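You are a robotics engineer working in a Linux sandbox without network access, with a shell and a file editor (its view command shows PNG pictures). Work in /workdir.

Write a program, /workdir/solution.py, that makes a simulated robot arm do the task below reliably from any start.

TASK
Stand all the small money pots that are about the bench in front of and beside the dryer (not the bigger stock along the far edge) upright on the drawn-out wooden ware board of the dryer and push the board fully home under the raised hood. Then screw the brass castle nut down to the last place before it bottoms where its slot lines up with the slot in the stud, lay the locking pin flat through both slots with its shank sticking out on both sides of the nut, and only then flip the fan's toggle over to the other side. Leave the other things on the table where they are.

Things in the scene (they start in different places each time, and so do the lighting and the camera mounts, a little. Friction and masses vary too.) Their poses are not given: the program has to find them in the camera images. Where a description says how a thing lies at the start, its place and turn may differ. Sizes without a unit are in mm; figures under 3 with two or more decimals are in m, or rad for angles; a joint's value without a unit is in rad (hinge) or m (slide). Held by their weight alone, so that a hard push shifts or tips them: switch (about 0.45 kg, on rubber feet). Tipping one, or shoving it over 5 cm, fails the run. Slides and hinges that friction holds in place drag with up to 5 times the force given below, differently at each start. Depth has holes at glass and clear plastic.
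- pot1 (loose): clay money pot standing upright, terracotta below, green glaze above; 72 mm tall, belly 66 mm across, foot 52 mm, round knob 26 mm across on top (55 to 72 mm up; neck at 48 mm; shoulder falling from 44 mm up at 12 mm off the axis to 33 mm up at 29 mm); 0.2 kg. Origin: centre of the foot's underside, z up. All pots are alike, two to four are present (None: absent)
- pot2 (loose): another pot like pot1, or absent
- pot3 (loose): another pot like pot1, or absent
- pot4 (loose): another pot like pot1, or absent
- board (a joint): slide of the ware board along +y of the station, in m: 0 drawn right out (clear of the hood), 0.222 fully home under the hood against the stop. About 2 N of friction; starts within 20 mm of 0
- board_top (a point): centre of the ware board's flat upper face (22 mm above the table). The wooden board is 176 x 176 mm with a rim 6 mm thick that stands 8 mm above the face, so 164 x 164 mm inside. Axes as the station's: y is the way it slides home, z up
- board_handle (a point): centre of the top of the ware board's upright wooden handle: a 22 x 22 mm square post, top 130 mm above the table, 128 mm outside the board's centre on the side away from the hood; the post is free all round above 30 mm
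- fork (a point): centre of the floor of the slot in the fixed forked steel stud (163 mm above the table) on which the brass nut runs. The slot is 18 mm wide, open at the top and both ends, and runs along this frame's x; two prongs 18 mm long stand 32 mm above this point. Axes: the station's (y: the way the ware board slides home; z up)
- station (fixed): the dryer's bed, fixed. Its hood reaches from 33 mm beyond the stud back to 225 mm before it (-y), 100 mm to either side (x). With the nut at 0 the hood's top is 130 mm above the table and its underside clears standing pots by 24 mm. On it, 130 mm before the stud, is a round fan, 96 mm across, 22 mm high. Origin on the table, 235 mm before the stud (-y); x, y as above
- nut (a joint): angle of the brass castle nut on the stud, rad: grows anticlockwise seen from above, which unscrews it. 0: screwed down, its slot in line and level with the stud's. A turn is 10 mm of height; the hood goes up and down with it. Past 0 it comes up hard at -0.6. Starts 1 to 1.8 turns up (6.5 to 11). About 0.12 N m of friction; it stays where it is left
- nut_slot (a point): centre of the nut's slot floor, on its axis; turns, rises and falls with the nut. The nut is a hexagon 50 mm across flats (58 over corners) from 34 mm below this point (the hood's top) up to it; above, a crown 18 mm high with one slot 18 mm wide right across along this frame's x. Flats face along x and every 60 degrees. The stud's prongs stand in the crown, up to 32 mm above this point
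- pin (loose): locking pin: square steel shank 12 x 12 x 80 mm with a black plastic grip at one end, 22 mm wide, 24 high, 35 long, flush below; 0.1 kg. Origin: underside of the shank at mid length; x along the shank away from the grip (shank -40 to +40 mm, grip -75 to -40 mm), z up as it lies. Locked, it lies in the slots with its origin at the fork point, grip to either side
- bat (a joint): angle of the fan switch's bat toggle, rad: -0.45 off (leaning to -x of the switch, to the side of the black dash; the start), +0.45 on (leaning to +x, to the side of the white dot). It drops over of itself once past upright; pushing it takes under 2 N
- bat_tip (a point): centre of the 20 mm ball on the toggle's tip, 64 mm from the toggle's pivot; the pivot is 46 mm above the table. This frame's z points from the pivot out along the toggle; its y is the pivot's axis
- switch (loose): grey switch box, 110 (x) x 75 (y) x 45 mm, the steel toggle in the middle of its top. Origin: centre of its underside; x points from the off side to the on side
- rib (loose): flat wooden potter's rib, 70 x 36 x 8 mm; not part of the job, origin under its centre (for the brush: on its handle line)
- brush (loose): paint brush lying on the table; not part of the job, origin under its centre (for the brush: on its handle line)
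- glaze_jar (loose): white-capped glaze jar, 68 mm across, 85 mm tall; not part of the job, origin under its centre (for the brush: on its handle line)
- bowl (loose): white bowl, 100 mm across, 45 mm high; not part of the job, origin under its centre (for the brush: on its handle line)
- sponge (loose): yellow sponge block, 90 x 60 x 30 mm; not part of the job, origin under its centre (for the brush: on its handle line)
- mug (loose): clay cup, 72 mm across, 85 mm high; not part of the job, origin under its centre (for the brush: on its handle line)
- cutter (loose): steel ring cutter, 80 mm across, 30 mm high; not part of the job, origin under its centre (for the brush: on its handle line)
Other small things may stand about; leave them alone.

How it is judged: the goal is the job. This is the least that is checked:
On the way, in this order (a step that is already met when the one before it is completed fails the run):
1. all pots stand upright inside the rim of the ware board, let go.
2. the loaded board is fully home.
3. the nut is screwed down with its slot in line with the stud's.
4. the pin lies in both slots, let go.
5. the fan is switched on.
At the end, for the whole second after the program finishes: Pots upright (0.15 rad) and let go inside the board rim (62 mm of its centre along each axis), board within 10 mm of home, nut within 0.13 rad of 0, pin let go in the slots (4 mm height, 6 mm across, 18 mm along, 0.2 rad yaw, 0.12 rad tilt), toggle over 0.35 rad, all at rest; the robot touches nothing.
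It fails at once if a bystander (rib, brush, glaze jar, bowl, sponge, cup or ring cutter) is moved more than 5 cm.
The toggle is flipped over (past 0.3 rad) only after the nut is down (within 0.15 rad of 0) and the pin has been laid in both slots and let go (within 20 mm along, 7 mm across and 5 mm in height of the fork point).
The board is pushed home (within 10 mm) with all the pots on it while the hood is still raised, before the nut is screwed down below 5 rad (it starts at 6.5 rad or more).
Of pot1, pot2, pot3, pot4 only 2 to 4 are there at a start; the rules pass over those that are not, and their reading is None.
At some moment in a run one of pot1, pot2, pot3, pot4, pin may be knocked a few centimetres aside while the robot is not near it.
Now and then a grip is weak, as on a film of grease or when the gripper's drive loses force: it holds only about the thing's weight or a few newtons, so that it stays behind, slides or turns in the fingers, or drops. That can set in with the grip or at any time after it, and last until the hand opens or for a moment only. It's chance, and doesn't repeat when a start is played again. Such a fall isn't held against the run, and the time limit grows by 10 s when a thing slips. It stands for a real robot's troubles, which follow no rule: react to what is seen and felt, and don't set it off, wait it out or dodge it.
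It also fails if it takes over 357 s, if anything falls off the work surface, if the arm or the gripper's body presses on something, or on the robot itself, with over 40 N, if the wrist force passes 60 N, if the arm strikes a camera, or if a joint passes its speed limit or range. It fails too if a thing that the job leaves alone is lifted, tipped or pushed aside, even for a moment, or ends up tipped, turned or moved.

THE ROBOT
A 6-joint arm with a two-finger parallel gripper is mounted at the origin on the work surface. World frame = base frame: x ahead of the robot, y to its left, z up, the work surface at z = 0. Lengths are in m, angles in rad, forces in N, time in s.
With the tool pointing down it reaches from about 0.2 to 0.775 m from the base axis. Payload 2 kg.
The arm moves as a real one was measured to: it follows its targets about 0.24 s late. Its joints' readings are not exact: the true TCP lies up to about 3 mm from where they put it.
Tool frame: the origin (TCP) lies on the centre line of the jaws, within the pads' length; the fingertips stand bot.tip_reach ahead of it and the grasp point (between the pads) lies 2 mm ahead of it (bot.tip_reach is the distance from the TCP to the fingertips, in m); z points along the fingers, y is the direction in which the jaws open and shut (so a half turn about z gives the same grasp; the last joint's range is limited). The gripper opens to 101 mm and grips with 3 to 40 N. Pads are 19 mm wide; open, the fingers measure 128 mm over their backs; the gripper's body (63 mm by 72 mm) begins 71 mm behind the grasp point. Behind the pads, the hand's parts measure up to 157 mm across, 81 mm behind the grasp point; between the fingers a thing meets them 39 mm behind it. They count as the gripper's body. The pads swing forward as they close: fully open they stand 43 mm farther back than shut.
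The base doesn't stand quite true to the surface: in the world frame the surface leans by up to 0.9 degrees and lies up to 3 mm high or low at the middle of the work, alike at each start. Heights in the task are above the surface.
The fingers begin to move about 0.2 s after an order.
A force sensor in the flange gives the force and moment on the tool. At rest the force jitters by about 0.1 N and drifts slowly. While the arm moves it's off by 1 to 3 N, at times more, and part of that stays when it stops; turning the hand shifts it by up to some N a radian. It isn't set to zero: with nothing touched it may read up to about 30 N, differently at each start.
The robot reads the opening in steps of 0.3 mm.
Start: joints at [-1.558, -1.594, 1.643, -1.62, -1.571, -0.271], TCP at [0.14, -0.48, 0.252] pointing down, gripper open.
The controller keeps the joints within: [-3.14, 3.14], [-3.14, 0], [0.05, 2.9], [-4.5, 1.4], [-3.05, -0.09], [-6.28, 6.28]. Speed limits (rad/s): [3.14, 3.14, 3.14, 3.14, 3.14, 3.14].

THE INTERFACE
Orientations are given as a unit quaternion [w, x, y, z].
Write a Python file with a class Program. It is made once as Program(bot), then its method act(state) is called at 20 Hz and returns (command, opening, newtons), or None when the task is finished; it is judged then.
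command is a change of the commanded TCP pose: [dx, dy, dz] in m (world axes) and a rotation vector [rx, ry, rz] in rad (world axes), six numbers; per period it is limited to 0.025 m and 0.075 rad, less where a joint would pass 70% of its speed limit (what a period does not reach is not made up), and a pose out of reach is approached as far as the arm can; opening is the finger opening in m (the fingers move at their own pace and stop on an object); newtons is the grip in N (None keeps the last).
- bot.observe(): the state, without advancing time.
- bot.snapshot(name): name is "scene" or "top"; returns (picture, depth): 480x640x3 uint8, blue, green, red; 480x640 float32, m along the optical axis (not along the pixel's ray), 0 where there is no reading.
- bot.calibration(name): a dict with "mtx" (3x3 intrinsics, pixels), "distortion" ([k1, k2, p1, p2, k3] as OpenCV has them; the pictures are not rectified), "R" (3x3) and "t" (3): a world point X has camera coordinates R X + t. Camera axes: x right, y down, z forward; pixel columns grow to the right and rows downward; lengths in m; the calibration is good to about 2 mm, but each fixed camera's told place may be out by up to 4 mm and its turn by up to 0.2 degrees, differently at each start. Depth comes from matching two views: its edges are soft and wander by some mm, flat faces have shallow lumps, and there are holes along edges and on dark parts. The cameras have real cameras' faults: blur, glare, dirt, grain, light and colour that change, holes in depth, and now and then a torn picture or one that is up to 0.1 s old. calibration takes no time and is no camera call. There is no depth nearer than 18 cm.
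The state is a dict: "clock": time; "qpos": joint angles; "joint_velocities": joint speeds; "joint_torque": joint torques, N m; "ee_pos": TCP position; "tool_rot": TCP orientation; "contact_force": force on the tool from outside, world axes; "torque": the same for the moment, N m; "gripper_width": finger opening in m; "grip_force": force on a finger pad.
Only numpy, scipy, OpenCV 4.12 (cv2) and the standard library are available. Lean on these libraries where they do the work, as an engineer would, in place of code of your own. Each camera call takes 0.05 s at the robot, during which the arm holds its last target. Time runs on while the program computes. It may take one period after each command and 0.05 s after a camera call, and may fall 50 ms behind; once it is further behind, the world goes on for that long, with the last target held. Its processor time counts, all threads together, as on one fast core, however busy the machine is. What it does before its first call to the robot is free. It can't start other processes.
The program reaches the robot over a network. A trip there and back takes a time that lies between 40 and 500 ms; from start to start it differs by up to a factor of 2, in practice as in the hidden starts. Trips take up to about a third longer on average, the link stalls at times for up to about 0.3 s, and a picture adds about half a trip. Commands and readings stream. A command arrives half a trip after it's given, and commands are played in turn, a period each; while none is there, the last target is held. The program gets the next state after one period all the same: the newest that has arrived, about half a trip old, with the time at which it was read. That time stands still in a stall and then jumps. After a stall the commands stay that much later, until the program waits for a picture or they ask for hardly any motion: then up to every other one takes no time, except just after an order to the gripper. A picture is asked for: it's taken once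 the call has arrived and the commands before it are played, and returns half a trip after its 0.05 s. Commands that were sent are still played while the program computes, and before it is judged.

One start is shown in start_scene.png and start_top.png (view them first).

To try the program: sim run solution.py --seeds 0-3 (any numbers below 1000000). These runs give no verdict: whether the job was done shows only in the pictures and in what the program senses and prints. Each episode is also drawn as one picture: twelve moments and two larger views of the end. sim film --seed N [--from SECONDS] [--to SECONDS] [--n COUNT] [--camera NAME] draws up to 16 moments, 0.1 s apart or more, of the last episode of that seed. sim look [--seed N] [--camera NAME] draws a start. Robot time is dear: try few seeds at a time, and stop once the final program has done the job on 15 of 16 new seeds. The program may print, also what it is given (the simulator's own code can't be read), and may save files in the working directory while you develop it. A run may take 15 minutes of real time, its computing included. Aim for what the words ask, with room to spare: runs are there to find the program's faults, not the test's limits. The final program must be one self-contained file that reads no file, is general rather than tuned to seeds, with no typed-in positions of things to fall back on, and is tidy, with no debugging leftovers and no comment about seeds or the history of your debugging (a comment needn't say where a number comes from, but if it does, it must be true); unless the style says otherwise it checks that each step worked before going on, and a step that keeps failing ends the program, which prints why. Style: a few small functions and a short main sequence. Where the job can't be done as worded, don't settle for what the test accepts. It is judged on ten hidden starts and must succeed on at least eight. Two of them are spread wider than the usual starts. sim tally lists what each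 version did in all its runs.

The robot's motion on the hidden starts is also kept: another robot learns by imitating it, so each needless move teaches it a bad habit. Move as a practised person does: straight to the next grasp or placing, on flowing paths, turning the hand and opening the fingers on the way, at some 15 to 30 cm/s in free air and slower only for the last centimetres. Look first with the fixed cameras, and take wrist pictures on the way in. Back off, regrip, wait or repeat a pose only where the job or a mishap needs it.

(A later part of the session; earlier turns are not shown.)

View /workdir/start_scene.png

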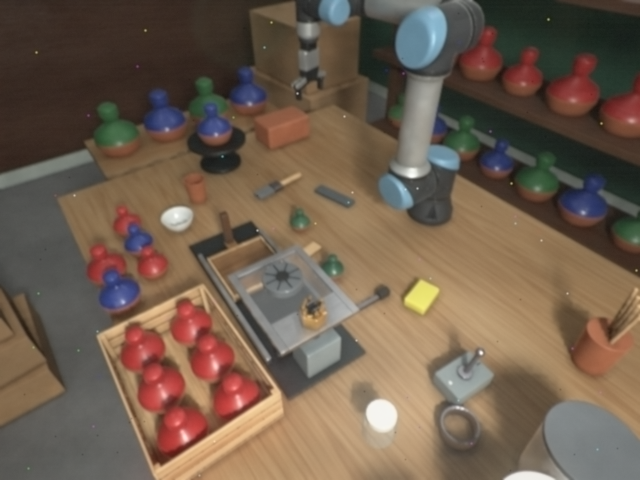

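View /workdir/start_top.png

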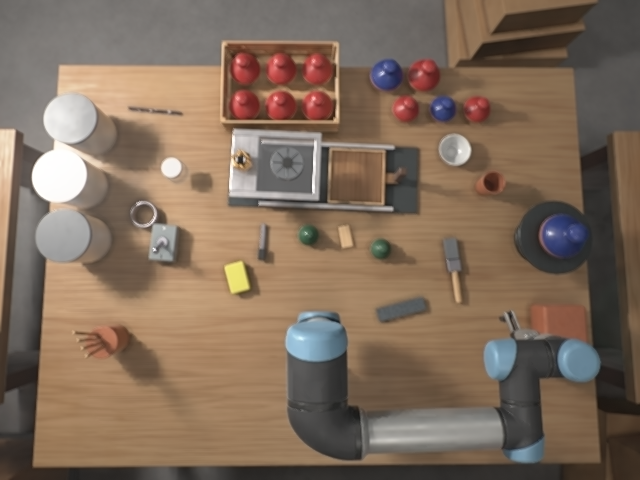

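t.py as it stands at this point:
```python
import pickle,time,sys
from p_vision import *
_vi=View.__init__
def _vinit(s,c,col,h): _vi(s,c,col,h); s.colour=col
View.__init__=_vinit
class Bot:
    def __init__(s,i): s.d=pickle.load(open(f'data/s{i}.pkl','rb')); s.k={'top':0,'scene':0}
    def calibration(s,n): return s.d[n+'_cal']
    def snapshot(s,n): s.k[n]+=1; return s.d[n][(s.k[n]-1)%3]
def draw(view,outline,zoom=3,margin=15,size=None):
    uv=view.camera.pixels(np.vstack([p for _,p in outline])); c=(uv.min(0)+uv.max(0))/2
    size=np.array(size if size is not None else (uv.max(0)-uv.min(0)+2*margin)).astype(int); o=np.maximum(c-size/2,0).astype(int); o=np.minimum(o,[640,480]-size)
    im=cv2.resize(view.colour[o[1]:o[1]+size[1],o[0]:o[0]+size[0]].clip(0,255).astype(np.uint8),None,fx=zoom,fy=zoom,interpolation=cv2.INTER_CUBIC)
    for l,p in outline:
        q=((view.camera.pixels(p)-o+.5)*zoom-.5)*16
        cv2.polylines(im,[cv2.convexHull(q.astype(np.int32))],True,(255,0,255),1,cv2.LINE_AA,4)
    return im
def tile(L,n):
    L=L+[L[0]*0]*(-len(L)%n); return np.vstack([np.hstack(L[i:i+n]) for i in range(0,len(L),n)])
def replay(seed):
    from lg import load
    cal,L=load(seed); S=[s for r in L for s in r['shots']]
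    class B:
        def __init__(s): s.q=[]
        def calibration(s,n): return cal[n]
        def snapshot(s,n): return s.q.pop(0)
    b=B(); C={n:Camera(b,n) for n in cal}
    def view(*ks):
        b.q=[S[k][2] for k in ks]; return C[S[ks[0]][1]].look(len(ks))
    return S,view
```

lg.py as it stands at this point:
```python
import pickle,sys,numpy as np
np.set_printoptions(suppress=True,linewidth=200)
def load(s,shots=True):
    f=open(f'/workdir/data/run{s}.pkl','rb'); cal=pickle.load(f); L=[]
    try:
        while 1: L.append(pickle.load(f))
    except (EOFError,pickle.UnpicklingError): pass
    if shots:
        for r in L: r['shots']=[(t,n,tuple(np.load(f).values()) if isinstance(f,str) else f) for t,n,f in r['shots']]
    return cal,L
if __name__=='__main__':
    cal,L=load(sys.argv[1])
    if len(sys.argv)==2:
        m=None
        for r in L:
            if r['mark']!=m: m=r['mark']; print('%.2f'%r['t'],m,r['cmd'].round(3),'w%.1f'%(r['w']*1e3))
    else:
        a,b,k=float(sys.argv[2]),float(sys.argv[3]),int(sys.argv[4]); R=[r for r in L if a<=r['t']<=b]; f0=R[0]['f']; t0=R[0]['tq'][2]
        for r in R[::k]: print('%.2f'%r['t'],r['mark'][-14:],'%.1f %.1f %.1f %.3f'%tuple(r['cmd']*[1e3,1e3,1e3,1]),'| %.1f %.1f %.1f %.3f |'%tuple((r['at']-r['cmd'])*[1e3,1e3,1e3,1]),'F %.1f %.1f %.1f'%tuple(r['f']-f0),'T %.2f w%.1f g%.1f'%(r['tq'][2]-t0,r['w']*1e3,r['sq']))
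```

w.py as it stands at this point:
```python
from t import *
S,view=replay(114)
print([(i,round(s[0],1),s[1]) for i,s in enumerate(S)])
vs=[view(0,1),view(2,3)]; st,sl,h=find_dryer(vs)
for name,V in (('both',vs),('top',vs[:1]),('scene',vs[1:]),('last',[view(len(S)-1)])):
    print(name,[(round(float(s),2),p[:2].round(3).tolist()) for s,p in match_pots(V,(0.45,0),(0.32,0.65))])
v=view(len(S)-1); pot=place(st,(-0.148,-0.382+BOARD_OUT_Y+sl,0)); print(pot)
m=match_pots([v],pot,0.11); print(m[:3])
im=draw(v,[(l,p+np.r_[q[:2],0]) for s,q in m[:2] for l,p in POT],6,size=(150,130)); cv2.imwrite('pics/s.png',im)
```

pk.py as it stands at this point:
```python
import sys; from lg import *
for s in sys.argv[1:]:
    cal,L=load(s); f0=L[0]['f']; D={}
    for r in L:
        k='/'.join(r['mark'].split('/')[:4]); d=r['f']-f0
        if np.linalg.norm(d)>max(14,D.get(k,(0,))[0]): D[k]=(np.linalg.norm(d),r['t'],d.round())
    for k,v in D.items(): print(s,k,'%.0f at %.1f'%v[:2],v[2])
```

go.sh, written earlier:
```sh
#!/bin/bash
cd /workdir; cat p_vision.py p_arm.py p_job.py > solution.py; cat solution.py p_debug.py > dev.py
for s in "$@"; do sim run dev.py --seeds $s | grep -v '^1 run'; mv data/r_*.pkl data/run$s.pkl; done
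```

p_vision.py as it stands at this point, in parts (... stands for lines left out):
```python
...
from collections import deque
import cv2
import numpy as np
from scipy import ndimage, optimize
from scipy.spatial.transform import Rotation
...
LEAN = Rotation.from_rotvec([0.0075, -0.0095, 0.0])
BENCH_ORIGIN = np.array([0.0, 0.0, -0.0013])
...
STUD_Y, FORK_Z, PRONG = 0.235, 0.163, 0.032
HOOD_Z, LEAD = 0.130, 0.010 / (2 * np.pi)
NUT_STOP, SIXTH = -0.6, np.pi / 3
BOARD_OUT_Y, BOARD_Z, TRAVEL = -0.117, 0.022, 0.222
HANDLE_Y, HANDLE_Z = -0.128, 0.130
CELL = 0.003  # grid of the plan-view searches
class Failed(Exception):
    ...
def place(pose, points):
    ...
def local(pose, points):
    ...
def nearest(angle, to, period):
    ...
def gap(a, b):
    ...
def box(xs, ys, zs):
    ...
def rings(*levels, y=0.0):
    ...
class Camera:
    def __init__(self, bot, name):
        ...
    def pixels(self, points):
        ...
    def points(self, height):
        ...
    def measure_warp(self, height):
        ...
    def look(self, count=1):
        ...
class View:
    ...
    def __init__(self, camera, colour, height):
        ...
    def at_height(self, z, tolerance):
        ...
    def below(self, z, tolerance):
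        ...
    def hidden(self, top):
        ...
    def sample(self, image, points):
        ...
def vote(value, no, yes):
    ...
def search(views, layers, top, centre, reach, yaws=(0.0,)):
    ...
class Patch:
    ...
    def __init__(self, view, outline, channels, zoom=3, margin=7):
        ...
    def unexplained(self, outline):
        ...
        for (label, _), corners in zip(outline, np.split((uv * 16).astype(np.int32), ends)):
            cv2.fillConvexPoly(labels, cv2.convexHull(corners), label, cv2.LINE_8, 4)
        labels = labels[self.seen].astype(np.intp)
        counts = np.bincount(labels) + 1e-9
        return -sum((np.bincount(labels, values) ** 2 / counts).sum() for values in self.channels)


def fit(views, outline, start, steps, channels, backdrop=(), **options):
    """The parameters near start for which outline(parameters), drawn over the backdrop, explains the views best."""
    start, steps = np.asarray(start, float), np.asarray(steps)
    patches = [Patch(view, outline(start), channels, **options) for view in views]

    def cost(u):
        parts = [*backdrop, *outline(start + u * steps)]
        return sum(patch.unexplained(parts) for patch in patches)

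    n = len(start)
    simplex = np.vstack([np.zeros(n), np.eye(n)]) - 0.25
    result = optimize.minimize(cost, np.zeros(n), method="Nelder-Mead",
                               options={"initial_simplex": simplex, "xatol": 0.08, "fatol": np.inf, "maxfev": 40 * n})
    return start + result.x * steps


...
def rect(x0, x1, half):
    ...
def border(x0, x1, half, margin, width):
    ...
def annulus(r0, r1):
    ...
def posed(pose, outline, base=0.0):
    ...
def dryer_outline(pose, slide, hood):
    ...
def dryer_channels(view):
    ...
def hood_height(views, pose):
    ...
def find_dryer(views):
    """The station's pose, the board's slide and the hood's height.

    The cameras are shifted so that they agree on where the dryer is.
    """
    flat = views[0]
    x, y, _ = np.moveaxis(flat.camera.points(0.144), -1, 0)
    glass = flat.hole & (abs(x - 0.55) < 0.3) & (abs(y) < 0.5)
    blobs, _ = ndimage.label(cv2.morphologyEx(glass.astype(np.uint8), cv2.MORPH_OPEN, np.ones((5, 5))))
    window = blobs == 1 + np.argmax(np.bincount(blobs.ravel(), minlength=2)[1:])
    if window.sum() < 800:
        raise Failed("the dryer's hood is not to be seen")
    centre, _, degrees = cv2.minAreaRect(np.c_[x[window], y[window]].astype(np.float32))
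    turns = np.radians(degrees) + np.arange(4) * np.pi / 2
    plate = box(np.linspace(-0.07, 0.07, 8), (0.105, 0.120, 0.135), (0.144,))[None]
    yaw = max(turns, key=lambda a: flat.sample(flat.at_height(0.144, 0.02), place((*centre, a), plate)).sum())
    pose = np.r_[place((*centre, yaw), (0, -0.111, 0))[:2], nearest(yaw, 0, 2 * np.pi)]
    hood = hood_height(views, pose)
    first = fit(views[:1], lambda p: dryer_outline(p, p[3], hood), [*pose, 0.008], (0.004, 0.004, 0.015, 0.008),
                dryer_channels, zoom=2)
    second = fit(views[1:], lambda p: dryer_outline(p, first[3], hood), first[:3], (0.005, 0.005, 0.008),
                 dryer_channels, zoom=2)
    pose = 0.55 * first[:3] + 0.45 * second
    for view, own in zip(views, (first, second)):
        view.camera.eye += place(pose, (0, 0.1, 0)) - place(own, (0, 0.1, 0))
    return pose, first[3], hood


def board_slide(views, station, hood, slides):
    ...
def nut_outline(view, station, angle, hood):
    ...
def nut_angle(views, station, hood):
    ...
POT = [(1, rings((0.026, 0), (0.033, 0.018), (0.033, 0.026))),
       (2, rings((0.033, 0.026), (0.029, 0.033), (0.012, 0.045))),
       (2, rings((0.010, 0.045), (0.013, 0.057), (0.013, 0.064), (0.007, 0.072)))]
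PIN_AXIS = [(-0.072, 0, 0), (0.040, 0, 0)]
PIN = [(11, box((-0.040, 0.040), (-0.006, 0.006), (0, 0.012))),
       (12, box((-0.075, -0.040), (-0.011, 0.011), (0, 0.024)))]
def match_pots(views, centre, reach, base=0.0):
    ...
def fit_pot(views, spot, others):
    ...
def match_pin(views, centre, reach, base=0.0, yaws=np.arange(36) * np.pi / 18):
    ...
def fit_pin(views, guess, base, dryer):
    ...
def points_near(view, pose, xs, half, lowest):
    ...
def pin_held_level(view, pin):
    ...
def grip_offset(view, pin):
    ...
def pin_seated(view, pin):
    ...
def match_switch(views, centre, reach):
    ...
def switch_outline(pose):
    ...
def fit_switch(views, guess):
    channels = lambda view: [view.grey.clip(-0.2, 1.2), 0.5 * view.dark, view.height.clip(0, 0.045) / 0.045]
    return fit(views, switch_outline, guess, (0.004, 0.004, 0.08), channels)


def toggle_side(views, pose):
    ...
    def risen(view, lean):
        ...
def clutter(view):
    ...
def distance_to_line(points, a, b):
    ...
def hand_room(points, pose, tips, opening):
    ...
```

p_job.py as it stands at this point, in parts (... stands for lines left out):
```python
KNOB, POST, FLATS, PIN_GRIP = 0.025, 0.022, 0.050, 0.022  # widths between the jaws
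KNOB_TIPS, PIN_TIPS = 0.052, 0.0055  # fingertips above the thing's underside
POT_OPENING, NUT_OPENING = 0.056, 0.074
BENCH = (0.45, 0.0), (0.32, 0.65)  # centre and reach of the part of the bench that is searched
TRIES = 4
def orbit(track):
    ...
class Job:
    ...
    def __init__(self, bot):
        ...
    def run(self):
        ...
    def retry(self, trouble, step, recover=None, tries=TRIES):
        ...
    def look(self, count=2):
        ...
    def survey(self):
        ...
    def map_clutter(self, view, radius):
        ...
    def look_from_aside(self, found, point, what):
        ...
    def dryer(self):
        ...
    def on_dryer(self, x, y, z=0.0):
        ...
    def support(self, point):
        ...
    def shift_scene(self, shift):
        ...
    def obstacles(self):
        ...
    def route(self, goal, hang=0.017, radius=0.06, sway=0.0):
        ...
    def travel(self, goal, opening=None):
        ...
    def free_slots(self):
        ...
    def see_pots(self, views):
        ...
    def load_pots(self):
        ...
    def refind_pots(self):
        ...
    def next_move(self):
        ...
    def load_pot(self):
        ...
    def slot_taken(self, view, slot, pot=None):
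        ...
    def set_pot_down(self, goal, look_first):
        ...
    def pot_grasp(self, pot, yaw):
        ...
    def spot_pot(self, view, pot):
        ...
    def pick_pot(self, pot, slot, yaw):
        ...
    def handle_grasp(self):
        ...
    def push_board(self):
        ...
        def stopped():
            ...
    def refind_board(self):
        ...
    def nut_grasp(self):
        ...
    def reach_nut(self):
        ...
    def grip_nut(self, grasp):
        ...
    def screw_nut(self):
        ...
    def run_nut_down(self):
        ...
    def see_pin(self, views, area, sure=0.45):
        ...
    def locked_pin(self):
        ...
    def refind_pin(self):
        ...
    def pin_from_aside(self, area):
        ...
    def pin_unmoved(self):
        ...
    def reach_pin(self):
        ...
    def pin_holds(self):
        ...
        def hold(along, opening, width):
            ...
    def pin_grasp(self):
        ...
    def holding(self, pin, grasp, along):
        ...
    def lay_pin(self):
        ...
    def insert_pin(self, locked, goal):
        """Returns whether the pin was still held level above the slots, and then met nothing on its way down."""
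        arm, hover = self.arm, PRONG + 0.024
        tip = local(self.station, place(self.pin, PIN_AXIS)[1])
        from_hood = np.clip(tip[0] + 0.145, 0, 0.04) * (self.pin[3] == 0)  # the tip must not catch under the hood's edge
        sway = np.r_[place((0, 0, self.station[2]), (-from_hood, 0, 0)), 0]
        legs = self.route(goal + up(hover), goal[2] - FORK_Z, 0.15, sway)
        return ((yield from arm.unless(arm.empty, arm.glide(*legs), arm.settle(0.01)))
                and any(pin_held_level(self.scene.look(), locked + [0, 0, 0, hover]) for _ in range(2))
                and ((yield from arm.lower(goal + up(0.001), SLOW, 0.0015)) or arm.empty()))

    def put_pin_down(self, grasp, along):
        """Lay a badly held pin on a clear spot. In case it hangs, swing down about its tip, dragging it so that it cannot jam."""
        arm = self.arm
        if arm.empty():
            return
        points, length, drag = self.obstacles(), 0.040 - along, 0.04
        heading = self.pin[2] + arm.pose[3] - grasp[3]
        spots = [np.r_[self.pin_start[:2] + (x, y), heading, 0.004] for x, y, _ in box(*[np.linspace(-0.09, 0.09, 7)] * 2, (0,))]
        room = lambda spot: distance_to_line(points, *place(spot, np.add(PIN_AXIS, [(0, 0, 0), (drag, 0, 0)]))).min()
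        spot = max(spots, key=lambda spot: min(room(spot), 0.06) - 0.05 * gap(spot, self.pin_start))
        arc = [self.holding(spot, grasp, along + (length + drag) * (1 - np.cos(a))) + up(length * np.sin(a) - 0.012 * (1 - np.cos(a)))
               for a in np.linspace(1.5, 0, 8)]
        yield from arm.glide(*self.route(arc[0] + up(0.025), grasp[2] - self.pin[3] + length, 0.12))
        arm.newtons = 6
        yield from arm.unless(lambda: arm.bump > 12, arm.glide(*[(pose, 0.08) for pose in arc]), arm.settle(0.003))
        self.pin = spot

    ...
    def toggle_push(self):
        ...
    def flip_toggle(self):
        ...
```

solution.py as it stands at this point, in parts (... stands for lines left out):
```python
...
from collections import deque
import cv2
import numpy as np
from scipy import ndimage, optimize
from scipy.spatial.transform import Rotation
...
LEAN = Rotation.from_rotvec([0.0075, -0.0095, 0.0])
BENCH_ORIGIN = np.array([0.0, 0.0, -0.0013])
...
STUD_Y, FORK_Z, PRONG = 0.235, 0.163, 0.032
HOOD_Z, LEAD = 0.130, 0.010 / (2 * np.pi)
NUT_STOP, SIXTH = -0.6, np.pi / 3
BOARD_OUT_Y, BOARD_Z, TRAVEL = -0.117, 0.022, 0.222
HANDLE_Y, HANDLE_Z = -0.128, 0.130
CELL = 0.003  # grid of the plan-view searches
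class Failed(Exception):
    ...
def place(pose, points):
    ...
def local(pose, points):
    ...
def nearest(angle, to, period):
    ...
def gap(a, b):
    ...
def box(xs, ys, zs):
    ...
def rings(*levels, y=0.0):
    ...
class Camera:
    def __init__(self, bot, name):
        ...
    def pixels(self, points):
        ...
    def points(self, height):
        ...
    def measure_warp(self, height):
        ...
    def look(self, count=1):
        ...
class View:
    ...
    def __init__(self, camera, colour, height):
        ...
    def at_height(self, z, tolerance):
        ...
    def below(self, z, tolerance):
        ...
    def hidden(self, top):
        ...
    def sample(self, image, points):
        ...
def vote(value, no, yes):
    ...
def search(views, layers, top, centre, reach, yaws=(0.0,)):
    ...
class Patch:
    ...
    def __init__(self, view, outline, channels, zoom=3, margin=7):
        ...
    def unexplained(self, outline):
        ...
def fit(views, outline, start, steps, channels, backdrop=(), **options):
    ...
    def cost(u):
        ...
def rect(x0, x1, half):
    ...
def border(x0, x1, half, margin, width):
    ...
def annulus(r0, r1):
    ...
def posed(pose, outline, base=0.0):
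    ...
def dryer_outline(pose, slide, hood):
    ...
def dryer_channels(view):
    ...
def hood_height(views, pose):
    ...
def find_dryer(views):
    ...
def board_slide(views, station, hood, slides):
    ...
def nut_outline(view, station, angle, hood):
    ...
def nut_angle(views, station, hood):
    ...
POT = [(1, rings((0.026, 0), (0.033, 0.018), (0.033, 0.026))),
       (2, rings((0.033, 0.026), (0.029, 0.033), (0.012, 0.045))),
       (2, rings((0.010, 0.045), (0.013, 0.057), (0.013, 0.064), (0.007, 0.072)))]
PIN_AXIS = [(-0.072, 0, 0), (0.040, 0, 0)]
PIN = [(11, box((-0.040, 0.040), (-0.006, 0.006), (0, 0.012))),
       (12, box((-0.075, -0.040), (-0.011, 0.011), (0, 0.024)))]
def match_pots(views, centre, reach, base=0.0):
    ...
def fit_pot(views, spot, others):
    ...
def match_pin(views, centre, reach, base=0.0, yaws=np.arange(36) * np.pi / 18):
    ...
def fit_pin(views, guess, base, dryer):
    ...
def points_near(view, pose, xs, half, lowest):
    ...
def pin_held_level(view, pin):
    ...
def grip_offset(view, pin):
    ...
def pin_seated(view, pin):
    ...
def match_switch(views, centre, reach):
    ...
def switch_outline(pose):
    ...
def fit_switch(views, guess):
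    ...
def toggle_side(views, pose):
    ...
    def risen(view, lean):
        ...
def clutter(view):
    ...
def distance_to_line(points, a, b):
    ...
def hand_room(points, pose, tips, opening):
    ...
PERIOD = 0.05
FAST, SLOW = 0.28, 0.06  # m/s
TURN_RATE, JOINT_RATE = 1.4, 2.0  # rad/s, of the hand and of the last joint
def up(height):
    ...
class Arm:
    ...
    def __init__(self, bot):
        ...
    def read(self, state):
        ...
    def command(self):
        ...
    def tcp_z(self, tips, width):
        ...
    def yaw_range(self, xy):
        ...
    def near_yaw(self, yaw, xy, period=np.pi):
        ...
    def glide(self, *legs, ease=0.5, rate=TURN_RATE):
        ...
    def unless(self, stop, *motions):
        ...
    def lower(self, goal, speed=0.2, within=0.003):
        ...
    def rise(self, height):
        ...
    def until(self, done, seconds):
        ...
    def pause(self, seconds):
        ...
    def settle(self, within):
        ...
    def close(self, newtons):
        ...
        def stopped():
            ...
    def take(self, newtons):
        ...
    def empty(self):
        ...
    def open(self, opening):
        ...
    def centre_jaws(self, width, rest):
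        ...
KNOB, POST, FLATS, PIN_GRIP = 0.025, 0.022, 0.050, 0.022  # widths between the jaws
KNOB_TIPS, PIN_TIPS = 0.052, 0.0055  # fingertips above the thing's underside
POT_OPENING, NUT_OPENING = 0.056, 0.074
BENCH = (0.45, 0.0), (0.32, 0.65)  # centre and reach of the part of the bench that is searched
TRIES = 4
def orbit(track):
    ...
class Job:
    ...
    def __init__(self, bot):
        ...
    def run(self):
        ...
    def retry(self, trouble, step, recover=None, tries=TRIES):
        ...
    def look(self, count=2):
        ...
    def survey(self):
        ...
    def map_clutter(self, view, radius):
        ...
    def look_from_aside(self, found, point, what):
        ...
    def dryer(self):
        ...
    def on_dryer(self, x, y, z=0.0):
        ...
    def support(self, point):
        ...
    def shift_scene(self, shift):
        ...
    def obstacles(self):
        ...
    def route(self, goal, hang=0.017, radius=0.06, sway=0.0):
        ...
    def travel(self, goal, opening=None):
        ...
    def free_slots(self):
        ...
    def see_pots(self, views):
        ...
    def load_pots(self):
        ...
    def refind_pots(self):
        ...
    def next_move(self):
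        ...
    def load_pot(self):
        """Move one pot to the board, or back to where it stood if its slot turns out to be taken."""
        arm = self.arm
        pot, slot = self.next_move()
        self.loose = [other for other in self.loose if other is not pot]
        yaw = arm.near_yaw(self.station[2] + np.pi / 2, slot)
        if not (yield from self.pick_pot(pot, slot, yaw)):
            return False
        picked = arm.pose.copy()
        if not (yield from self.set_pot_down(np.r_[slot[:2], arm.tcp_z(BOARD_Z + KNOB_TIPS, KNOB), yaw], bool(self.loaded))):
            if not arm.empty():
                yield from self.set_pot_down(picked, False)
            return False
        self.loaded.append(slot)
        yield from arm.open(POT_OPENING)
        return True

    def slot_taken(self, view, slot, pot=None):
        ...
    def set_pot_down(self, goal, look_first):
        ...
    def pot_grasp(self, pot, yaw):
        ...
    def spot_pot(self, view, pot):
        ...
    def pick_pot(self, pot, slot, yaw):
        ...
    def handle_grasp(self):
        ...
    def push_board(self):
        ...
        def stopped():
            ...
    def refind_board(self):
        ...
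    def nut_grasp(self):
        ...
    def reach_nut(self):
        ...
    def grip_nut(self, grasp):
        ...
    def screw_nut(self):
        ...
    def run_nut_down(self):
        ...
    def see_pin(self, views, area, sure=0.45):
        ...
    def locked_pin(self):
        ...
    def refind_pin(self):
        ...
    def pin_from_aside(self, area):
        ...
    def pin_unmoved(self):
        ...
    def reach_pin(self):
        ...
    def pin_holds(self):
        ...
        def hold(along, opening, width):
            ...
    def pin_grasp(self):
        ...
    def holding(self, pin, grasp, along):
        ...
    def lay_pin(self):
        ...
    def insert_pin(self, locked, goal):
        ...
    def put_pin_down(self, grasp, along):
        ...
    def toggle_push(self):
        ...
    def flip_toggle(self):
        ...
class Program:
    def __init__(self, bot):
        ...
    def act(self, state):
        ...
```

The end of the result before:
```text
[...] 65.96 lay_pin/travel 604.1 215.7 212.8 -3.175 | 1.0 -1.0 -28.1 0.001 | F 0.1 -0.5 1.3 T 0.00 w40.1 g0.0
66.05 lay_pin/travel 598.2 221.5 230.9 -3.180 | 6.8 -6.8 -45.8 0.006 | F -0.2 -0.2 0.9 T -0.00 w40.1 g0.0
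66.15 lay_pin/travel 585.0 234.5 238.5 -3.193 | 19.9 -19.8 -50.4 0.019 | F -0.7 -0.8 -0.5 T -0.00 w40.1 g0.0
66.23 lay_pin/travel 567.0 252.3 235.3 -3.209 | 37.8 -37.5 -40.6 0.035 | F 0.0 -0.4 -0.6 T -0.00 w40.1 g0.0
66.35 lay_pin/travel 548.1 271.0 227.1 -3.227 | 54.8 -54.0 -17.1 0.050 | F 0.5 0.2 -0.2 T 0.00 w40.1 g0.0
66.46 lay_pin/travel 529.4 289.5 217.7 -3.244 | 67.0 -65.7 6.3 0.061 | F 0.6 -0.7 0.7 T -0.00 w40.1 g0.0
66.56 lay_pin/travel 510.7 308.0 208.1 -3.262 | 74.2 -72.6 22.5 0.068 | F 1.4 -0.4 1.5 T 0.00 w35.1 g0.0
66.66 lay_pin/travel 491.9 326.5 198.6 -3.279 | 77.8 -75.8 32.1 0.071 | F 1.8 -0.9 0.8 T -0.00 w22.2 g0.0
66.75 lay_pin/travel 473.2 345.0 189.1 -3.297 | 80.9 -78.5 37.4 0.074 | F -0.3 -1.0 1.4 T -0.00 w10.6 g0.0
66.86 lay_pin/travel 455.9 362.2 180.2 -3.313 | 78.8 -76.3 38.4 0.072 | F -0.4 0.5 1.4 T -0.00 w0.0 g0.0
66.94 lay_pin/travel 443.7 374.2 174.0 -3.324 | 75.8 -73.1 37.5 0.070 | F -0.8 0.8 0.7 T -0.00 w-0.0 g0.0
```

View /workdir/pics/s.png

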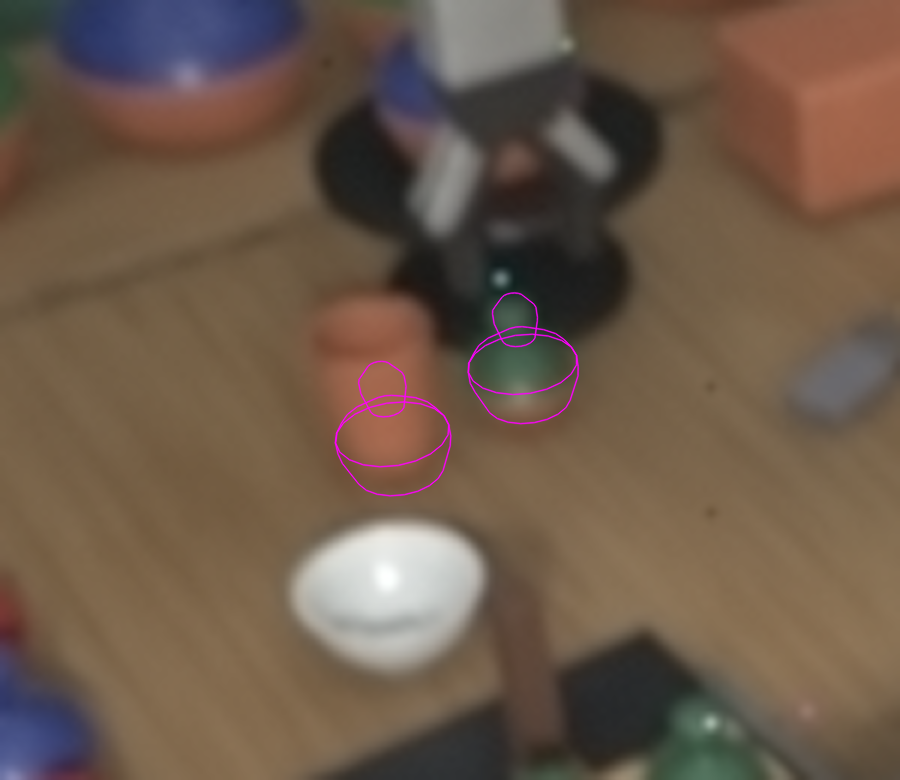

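```bash
cd /workdir && cat > w.py <<'E'
from t import *
from lg import load
for seed in (20,21,22,23,2,100,104,107,108,109,110,117):
    cal,L=load(seed); I=[i for i,r in enumerate(L) if 'insert_pin/lower' in r['mark']]
    if not I: continue
    R=L[I[0]:I[-1]+8]; f=np.array([r['f'][2] for r in R])-R[3]['f'][2]; k=np.argmax(f)
    P=[i for i,r in enumerate(L) if 'set_pot_down' in r['mark'] and 'set_pot_down' not in L[i+1]['mark']]
    print(seed,'pin peak',f.max().round(1),'defl',round((R[k]['at'][2]-R[k]['cmd'][2])*1000,1),'| pots',[round(max(r['f'][2] for r in L[i-6:i+8])-L[i-14]['f'][2]) for i in P])
S,view=replay(114)
vs=[view(0,1),view(2,3)]; P=clutter(vs[0]); pot=np.array([0.466,-0.58,0])
N=P[distance_to_line(P,pot,pot)<0.12]
for y in np.arange(-0.70,-0.58,0.01):
    m=(abs(N[:,1]-y)<0.005)&(abs(N[:,0]-0.44)<0.06); print(round(y,2),m.sum(),np.percentile(N[m,2],[10,50,90]).round(3) if m.any() else '')
N=N[distance_to_line(N,(0.484,-0.514),(0.484,-0.514))>0.042]
print([(round(a,2),round(hand_room(N,(*pot[:2],a),0.052,0.056),3)) for a in -np.pi/2+np.arange(-6,7)*np.pi/12])
for i in range(12):
    b=Bot(i); vs=[Camera(b,n).look(2) for n in ('top','scene')]
    st,sl,hood=find_dryer(vs); D=dryer_outline(st,sl,hood); out=[]
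    for V in (vs,vs[1:]):
        M=[np.r_[p[:2],0] for s,p in match_pots(V,(0.45,0),(0.32,0.65)) if s>0.3]
        out.append([round(gap(fit_pot(V,m,M),m)*1000) for m in M]); m=match_pin(V,(0.45,0.2),0.2)[0][1]; out.append(round(gap(fit_pin(V,m,0,D),m)*1000))
    print(i,out)
E
python3 w.py | sed 's/np.float64//g'
```

```text
20 pin peak 3.9 defl 0.4 | pots [0, -1, -1, 0]
21 pin peak 11.1 defl 1.2 | pots [-1, -1, -1]
22 pin peak 4.2 defl 0.3 | pots [0, 0, 27, 0, 0]
23 pin peak 3.3 defl 0.3 | pots [1, 0, 0, 28]
2 pin peak 3.9 defl 0.3 | pots [0, 1, -1, -1]
100 pin peak 3.3 defl 0.3 | pots [-3, 0, -1, 1, -1]
104 pin peak 4.0 defl 0.4 | pots [1, 0, 1, 0]
107 pin peak 4.0 defl 0.3 | pots [0, 1]
108 pin peak 3.3 defl 0.3 | pots [0, 1, 0]
109 pin peak 2.9 defl 0.3 | pots [0, 0, 0]
110 pin peak 13.8 defl 1.3 | pots [1, 0, 1, 1]
117 pin peak 3.7 defl 0.3 | pots [1, 1, 0, 0]
-0.7 22 [0.116 0.166 0.18 ]
-0.69 92 [0.111 0.172 0.188]
-0.68 146 [0.108 0.178 0.188]
-0.67 172 [0.108 0.174 0.182]
-0.66 241 [0.107 0.159 0.174]
-0.65 351 [0.105 0.124 0.163]
-0.64 143 [0.093 0.106 0.108]
-0.63 158 [0.041 0.106 0.108]
-0.62 169 [0.03  0.105 0.109]
-0.61 159 [0.069 0.104 0.108]
-0.6 55 [0.081 0.099 0.103]
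-0.59 0 
[((-3.14), (-0.016)), ((-2.88), (-0.014)), ((-2.62), (-0.007)), ((-2.36), (0.003)), ((-2.09), (0.012)), ((-1.83), (0.012)), ((-1.57), (0.005)), ((-1.31), (-0.007)), ((-1.05), (-0.015)), ((-0.79), (-0.016)), ((-0.52), (-0.016)), ((-0.26), (-0.016)), ((0.0), (-0.016))]
0 [[3], 3, [3, 7], 6]
1 [[2, 3, 4, 0], 2, [6, 7, 6, 3], 1]
2 [[2, 2, 1, 1], 3, [3, 8, 6, 7], 10]
3 [[1, 3, 3, 2], 6, [8, 4, 3, 5], 3]
4 [[2, 1, 2], 1, [1, 7, 2], 9]
5 [[1, 3, 0], 2, [5, 14, 4], 4]
6 [[3, 3, 4], 3, [14, 14, 11], 11]
7 [[1, 6, 3, 3], 1, [10, 6, 6, 8], 5]
8 [[5, 3, 0, 3], 3, [7, 4, 8, 1], 0]
9 [[0, 2, 3], 2, [7, 9, 3], 53]
10 [[3, 4, 4, 3], 2, [6, 7, 8, 2], 3]
11 [[5, 2, 2], 4, [6, 7, 10], 2]
```

```bash
cd /workdir && cat > w.py <<'E'
from t import *
S,view=replay(114)
vs=[view(0,1),view(2,3)]; st,sl,h=find_dryer(vs); v=view(len(S)-1)
def vals(v,pts): pts=np.array(pts)[None]; return [v.sample(c,pts).mean().round(2) for c in (v.dark,v.green,v.grey)]
print('pot',vals(v,rings((0.015,0.04))+[0.466,-0.58,0]),'wheel',vals(v,rings((0.015,0.01))+[0.45,-0.68,0]))
for i in range(12):
    b=Bot(i); vs=[Camera(b,n).look(2) for n in ('top','scene')]; st,sl,h=find_dryer(vs)
    M=[np.r_[p[:2],0] for s,p in match_pots(vs,(0.45,0),(0.32,0.65)) if s>0.3]
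    for v in vs: print(i,v.camera.name,[float(np.percentile(v.sample(v.dark,(rings((0.008,0.066),(0.018,0.04),(0.025,0.035))+m)[None]),90).round(2)) for m in M],'bed',vals(v,place(st,rings((0.01,0.006))+[0.06,-0.27,0])))
E
python3 w.py | sed 's/np.float32//g'
```

```text
pot [(0.31), (0.51), (1.14)] wheel [(0.68), (0.26), (1.13)]
0 top [0.6700000166893005] bed [(0.2), (0.01), (1.1)]
0 scene [0.2199999988079071] bed [(0.42), (0.11), (1.21)]
1 top [0.6100000143051147, 0.6100000143051147, 0.5699999928474426, 0.550000011920929] bed [(0.18), (0.01), (1.48)]
1 scene [0.3199999928474426, 0.4000000059604645, 0.36000001430511475, 0.38999998569488525] bed [(0.45), (0.17), (1.43)]
2 top [0.6299999952316284, 0.7599999904632568, 0.7300000190734863, 0.6100000143051147] bed [(0.37), (-0.02), (1.1)]
2 scene [0.4300000071525574, 0.44999998807907104, 0.38999998569488525, 0.47999998927116394] bed [(0.67), (0.17), (1.33)]
3 top [0.6000000238418579, 0.5400000214576721, 0.7400000095367432, 0.800000011920929] bed [(0.28), (-0.0), (1.12)]
3 scene [0.4000000059604645, 0.4000000059604645, 0.4699999988079071, 0.28999999165534973] bed [(0.71), (0.0), (1.23)]
4 top [0.7300000190734863, 0.8100000023841858, 0.5699999928474426] bed [(0.3), (0.07), (1.04)]
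4 scene [0.4099999964237213, 0.5600000023841858, 0.3499999940395355] bed [(0.59), (0.07), (1.26)]
5 top [0.6299999952316284, 0.6899999976158142, 0.5600000023841858] bed [(0.27), (-0.11), (1.61)]
5 scene [0.33000001311302185, 0.5, 0.30000001192092896] bed [(0.83), (-0.01), (0.98)]
6 top [0.4300000071525574, 0.5400000214576721, 0.6200000047683716] bed [(0.42), (-0.07), (1.05)]
6 scene [0.30000001192092896, 0.4099999964237213, 0.47999998927116394] bed [(0.55), (-0.05), (1.01)]
7 top [0.6899999976158142, 0.6299999952316284, 0.7900000214576721, 0.5400000214576721] bed [(0.44), (-0.02), (1.06)]
7 scene [0.4399999976158142, 0.46000000834465027, 0.44999998807907104, 0.3799999952316284] bed [(0.58), (-0.06), (1.08)]
8 top [0.46000000834465027, 0.7200000286102295, 0.5, 0.6299999952316284] bed [(0.27), (-0.0), (1.04)]
8 scene [0.3799999952316284, 0.4699999988079071, 0.38999998569488525, 0.3799999952316284] bed [(0.65), (0.04), (1.33)]
9 top [0.6600000262260437, 0.5899999737739563, 0.6100000143051147] bed [(0.39), (-0.02), (1.14)]
9 scene [0.38999998569488525, 0.44999998807907104, 0.3499999940395355] bed [(0.78), (-0.06), (1.04)]
10 top [0.550000011920929, 0.7099999785423279, 0.800000011920929, 0.5400000214576721] bed [(0.14), (0.0), (1.21)]
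10 scene [0.3499999940395355, 0.49000000953674316, 0.5199999809265137, 0.3100000023841858] bed [(0.59), (0.08), (1.26)]
11 top [0.33000001311302185, 0.4300000071525574, 0.28999999165534973] bed [(0.14), (0.01), (1.06)]
11 scene [0.44999998807907104, 0.49000000953674316, 0.4000000059604645] bed [(0.67), (-0.07), (1.04)]
```

```bash
cd /workdir && cat > w.py <<'E'
from t import *
def fp(views,spot,others,ch,margin=7):
    others=[o for o in others if 0.03<gap(o,spot)<0.12]
    outline=lambda xy:[(l,part+pot) for l,part in POT for pot in (*others,(*xy,spot[2]))]
    return fit(views,outline,spot[:2],(0.004,0.004),ch,margin=margin)
CH={'old':(lambda v:[v.green.clip(0,.6),.25*v.grey.clip(0,1.2)],7),
'm4':(lambda v:[v.green.clip(0,.6),.25*v.grey.clip(0,1.2)],4),
'dark':(lambda v:[v.green.clip(0,.6),.25*v.grey.clip(0,1.2),.4*v.dark],7),
'h':(lambda v:[v.green.clip(0,.6),.25*v.grey.clip(0,1.2),v.height.clip(0,.04)*8],7),
'g.2':(lambda v:[v.green.clip(0.2,.6),.1*v.grey.clip(0,1.2)],7),
'g.15':(lambda v:[v.green.clip(0.15,.6),.15*v.grey.clip(0,1.2)],7),
'g':(lambda v:[v.green.clip(0,.6)],7)}
S,view=replay(114)
vs=[view(0,1),view(2,3)]; st,sl,h=find_dryer(vs); v=view(len(S)-1); m=np.array([0.466,-0.58,0])
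for k,(c,mg) in CH.items(): print(k,((fp([v],m,[],c,mg)-m[:2])*1000).round(1))
E={k:[] for k in CH}
for i in range(12):
    b=Bot(i); vs=[Camera(b,n).look(2) for n in ('top','scene')]; st,sl,h=find_dryer(vs)
    M=[np.r_[p[:2],0] for s,p in match_pots(vs,(0.45,0),(0.32,0.65)) if s>0.3]
    for m in M:
        ref=fp(vs,m,M,*CH['old'])
        for k,c in CH.items(): E[k].append(np.r_[fp(vs,m,M,*c)-ref,fp(vs[1:],m,M,*c)-ref]*1000)
for k in CH: print(k,np.mean(E[k],0).round(1),np.std(E[k],0).round(1),np.abs(E[k]).max(0).round(1))
E
python3 w.py | sed 's/np.float32//g'
```

```text
old [-10.9 -34.6]
m4 [-10.9 -34.6]
dark [-13.6 -37.9]
h [-10.9 -34.6]
g.2 [ -4.  -17.3]
g.15 [-11.5 -36.7]
g [ -9.1 -30.6]
old [ 0.   0.  -0.6 -3.9] [0.  0.  1.2 2. ] [0.  0.  3.1 9.6]
m4 [ 0.   0.  -0.6 -3.8] [0.1 0.2 1.2 2. ] [0.4 0.8 3.  9.5]
dark [ 0.  -0.5 -0.1 -3.6] [0.4 0.5 1.1 2. ] [1.1 1.9 2.9 9.6]
h [-0.  -0.5 -0.9 -4.7] [0.5 0.7 1.2 2.3] [ 1.2  2.1  4.7 11.8]
g.2 [ 0.4 -0.1  0.5 -2.8] [0.8 0.8 2.  2.5] [2.2 2.2 4.5 9.6]
g.15 [ 0.3 -0.1  0.3 -3. ] [0.6 0.7 1.5 1.9] [2.1 1.7 3.7 9.3]
g [ 0.  -0.1 -0.8 -4.2] [0.4 0.5 1.3 2. ] [1.1 1.  4.4 9.7]
```

```bash
cd /workdir && cat > w.py <<'E'
from t import *
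E=[]
for i in range(12):
    b=Bot(i); vs=[Camera(b,n).look(2) for n in ('top','scene')]; st,sl,h=find_dryer(vs)
    M=[np.r_[p[:2],0] for s,p in match_pots(vs,(0.45,0),(0.32,0.65)) if s>0.3]
    for m in M:
        ref=fit_pot(vs,m,M); s,p=match_pots(vs[1:],ref,0.03)[0]; f=fit_pot(vs[1:],np.r_[p[:2],0],M)
        E.append(np.r_[s,(p-ref)[:2]*1000,(f-ref)[:2]*1000,gap(f,p)*1000])
E=np.array(E); print(E.round(1)); print(E.mean(0).round(1),E.std(0).round(1))
E
python3 w.py | sed 's/np.float32//g'
```

```text
[[  0.3   3.    0.   -0.3  -3.2   4.6]
 [  0.8   3.    6.    1.   -1.3   7.5]
 [  0.7   3.    6.    0.5  -0.9   7.3]
 [  0.6   3.    6.    1.2  -0.8   7. ]
 [  0.4   0.    0.    3.   -0.4   3. ]
 [  0.8   0.   -3.   -0.4  -5.7   2.7]
 [  0.7   3.    3.   -0.5  -3.3   7.2]
 [  0.7   6.    6.   -0.5  -3.2  11.3]
 [  0.5   3.    6.   -0.5  -2.4   9.2]
 [  0.8   3.    0.    0.3  -2.9   4. ]
 [  0.7   0.    3.    0.9  -2.2   5.3]
 [  0.8   6.    3.    0.2  -2.4   7.9]
 [  0.4   0.    0.    1.1  -3.4   3.6]
 [  0.8   0.   -3.   -2.1  -5.9   3.6]
 [  0.6  -3.   -3.   -3.1  -4.6   1.6]
 [  0.7   3.   -3.   -1.6  -6.2   5.6]
 [  0.7   0.   -6.   -3.2 -10.8   5.8]
 [  0.6   0.   -6.   -1.9  -5.8   1.9]
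 [  0.7   6.    3.   -0.5  -8.   12.8]
 [  0.5   6.    6.   -1.6  -6.1  14.3]
 [  0.7   6.    6.   -1.6  -5.9  14.1]
 [  0.4   3.    3.   -1.7  -6.5  10.5]
 [  0.7   3.    3.   -1.3  -3.    7.4]
 [  0.7   3.    3.   -0.9  -2.9   7.1]
 [  0.7   3.    6.   -0.7  -1.6   8.4]
 [  0.6   3.    3.   -2.1  -3.3   8.1]
 [  0.8   0.    0.   -1.   -3.3   3.4]
 [  0.6   0.   -3.    0.3  -2.    1. ]
 [  0.7   3.    3.   -0.8  -3.9   7.9]
 [  0.8   3.    3.   -0.3  -3.    6.8]
 [  0.7   3.    3.   -0.9  -2.8   6.9]
 [  0.6   0.   -3.   -0.4  -3.2   0.4]
 [  0.7   3.    6.    0.5  -3.6   9.9]
 [  0.8   3.    3.   -0.1  -2.6   6.4]
 [  0.8   3.    3.    0.3  -2.3   6. ]
 [  0.6   0.    0.    0.5  -1.7   1.8]
 [  0.7   6.    6.   -0.2  -3.6  11.5]
 [  0.7   3.    0.   -0.5  -6.8   7.7]
 [  0.7   3.    3.   -0.3  -5.1   8.8]
 [  0.5   6.    0.   -0.6  -6.2   9. ]]
[ 0.7  2.6  1.8 -0.5 -3.8  6.7] [0.1 2.2 3.5 1.2 2.1 3.4]
```

```bash
cd /workdir && python3 - <<'E'
s=open('p_vision.py').read()
s=s.replace('''def fit(views, outline, start, steps, channels, backdrop=(), **options):
    """The parameters near start for which outline(parameters), drawn over the backdrop, explains the views best."""''','''def fit(views, outline, start, steps, channels, backdrop=(), **options):
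    """The parameters (x, y, ...) near start for which outline(parameters), drawn over the backdrop, explains the views best.

    A fit that strays far has been drawn onto a neighbouring thing, and start is kept.
    """''')
old="    return start + result.x * steps\n"
assert old in s
s=s.replace(old,"    best = start + result.x * steps\n    return best if gap(best, start) < stray else start\n")
s=s.replace("channels, backdrop=(), **options):","channels, backdrop=(), stray=0.018, **options):")
s=s.replace("dryer_channels, zoom=2)","dryer_channels, stray=np.inf, zoom=2)")
s=s.replace("(0.004, 0.004, 0.08), channels)","(0.004, 0.004, 0.08), channels, stray=np.inf)")
open('p_vision.py','w').write(s)
s=open('p_job.py').read()
old=s[s.index("        return ((yield from arm.unless(arm.empty, arm.glide(*legs), arm.settle(0.01)))"):s.index("    def put_pin_down")]
new='''        if not ((yield from arm.unless(arm.empty, arm.glide(*legs), arm.settle(0.01)))
                and any(pin_held_level(self.scene.look(), locked + [0, 0, 0, hover]) for _ in range(2))):
            return False
        yield from arm.lower(goal + up(0.002), SLOW, 0.0015)
        return arm.at[2] < goal[2] + 0.007 or arm.empty()

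'''
s=s.replace(old,new).replace("and then met nothing on its way down.","and then got down to their floor.")
open('p_job.py','w').write(s)
E
grep -n "stray" p_vision.py; ./go.sh 114; python3 pk.py 114; sim film --seed 114 --from 22 --to 33 --n 16
```

```text
206:def fit(views, outline, start, steps, channels, backdrop=(), stray=0.018, **options):
209:    A fit that strays far has been drawn onto a neighbouring thing, and start is kept.
223:    return best if gap(best, start) < stray else start
293:                dryer_channels, stray=np.inf, zoom=2)
295:                 dryer_channels, stray=np.inf, zoom=2)
432:    return fit(views, switch_outline, guess, (0.004, 0.004, 0.08), channels, stray=np.inf)
seed 114: ran (71.98 s, 1.62 s of it while the program computed)
  peaks (forces smoothed over 0.04 s; joint_speed as a share of its limit): {'wrist_N': 23.53, 'joint_speed': 0.51}
  printed:
    pots [0.73, 0.73, 0.67, 0.58] [[-148.0, -381.0, 0.0], [-301.0, -158.0, 0.0], [-187.0, 0.0, 0.0], [-173.0, 181.0, 0.0]]
    see pin [(0.84, [0.381, 0.306, 0.698], 0.0)]
    survey [ 0.5985 -0.0223  0.068 ] 0.0164 6.8 7.0 4
    spot 0.76 [0.6 1. ]
    spot 0.6 [ 0.7 -0.4]
    spot 0.38 [ 0.3 -0.1]
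    spot 0.75 [-13.1 -61. ]
    pots [0.68, 0.59, 0.49, 0.45] [[35.0, -38.0, 22.0], [-42.0, -35.0, 22.0], [35.0, 44.0, 22.0], [-43.0, 49.0, 22.0]]
    centre 0.0222 20.2 [2.3 0.2 0. ]
    home -0.0027 True 6.1 0.021910000000000002
    centre 0.0504 -8.4 [ 1.1  0.7 -0. ]
    stop -0.632 1.29 0.05008 0.05008
    axis [ 2.7 -1.1] 0.0022414352245380344
    centre 0.0498 0.7 [-0.  0.  0.]
    nut width 0.049454000000000005
    hold 0.011 -0.055 0.045
    spot pin 0.89 0.88 [[1.0, 0.8, 0.0], [1.1, 0.7, 0.0]]
    hold 0.011 -0.055 0.045
    level 126 [0.00235963 0.01074356]
    grip 134 [0.0045 0.0005 0.0004]
    Done.
seed 114 drawn, picture: /workdir/pics/film_65_114.png
114 load_pots/load_pot/pick_pot/take 14 at 18.9 [-6.  2. 13.]
114 load_pots/load_pot/open/until 20 at 32.2 [-4.  4. 19.]
114 retry/push_board/close/until 22 at 35.8 [22. -1. -4.]
114 retry/push_board/centre_jaws/glide 21 at 36.1 [20. -2. -3.]
114 retry/push_board/centre_jaws/pause 20 at 36.2 [20. -2. -3.]
114 retry/push_board/unless 15 at 38.8 [ 11. -10.  -0.]
114 retry/push_board/open/until 24 at 39.0 [ 13. -21.  -3.]
114 retry/screw_nut/run_nut_down 17 at 46.2 [-12.   1.  12.]
114 retry/screw_nut/open/until 26 at 51.7 [-20. -11.  12.]
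114 retry/lay_pin/take/close 23 at 58.8 [-9.  1. 21.]
picture: /workdir/pics/part_15_114.png
```

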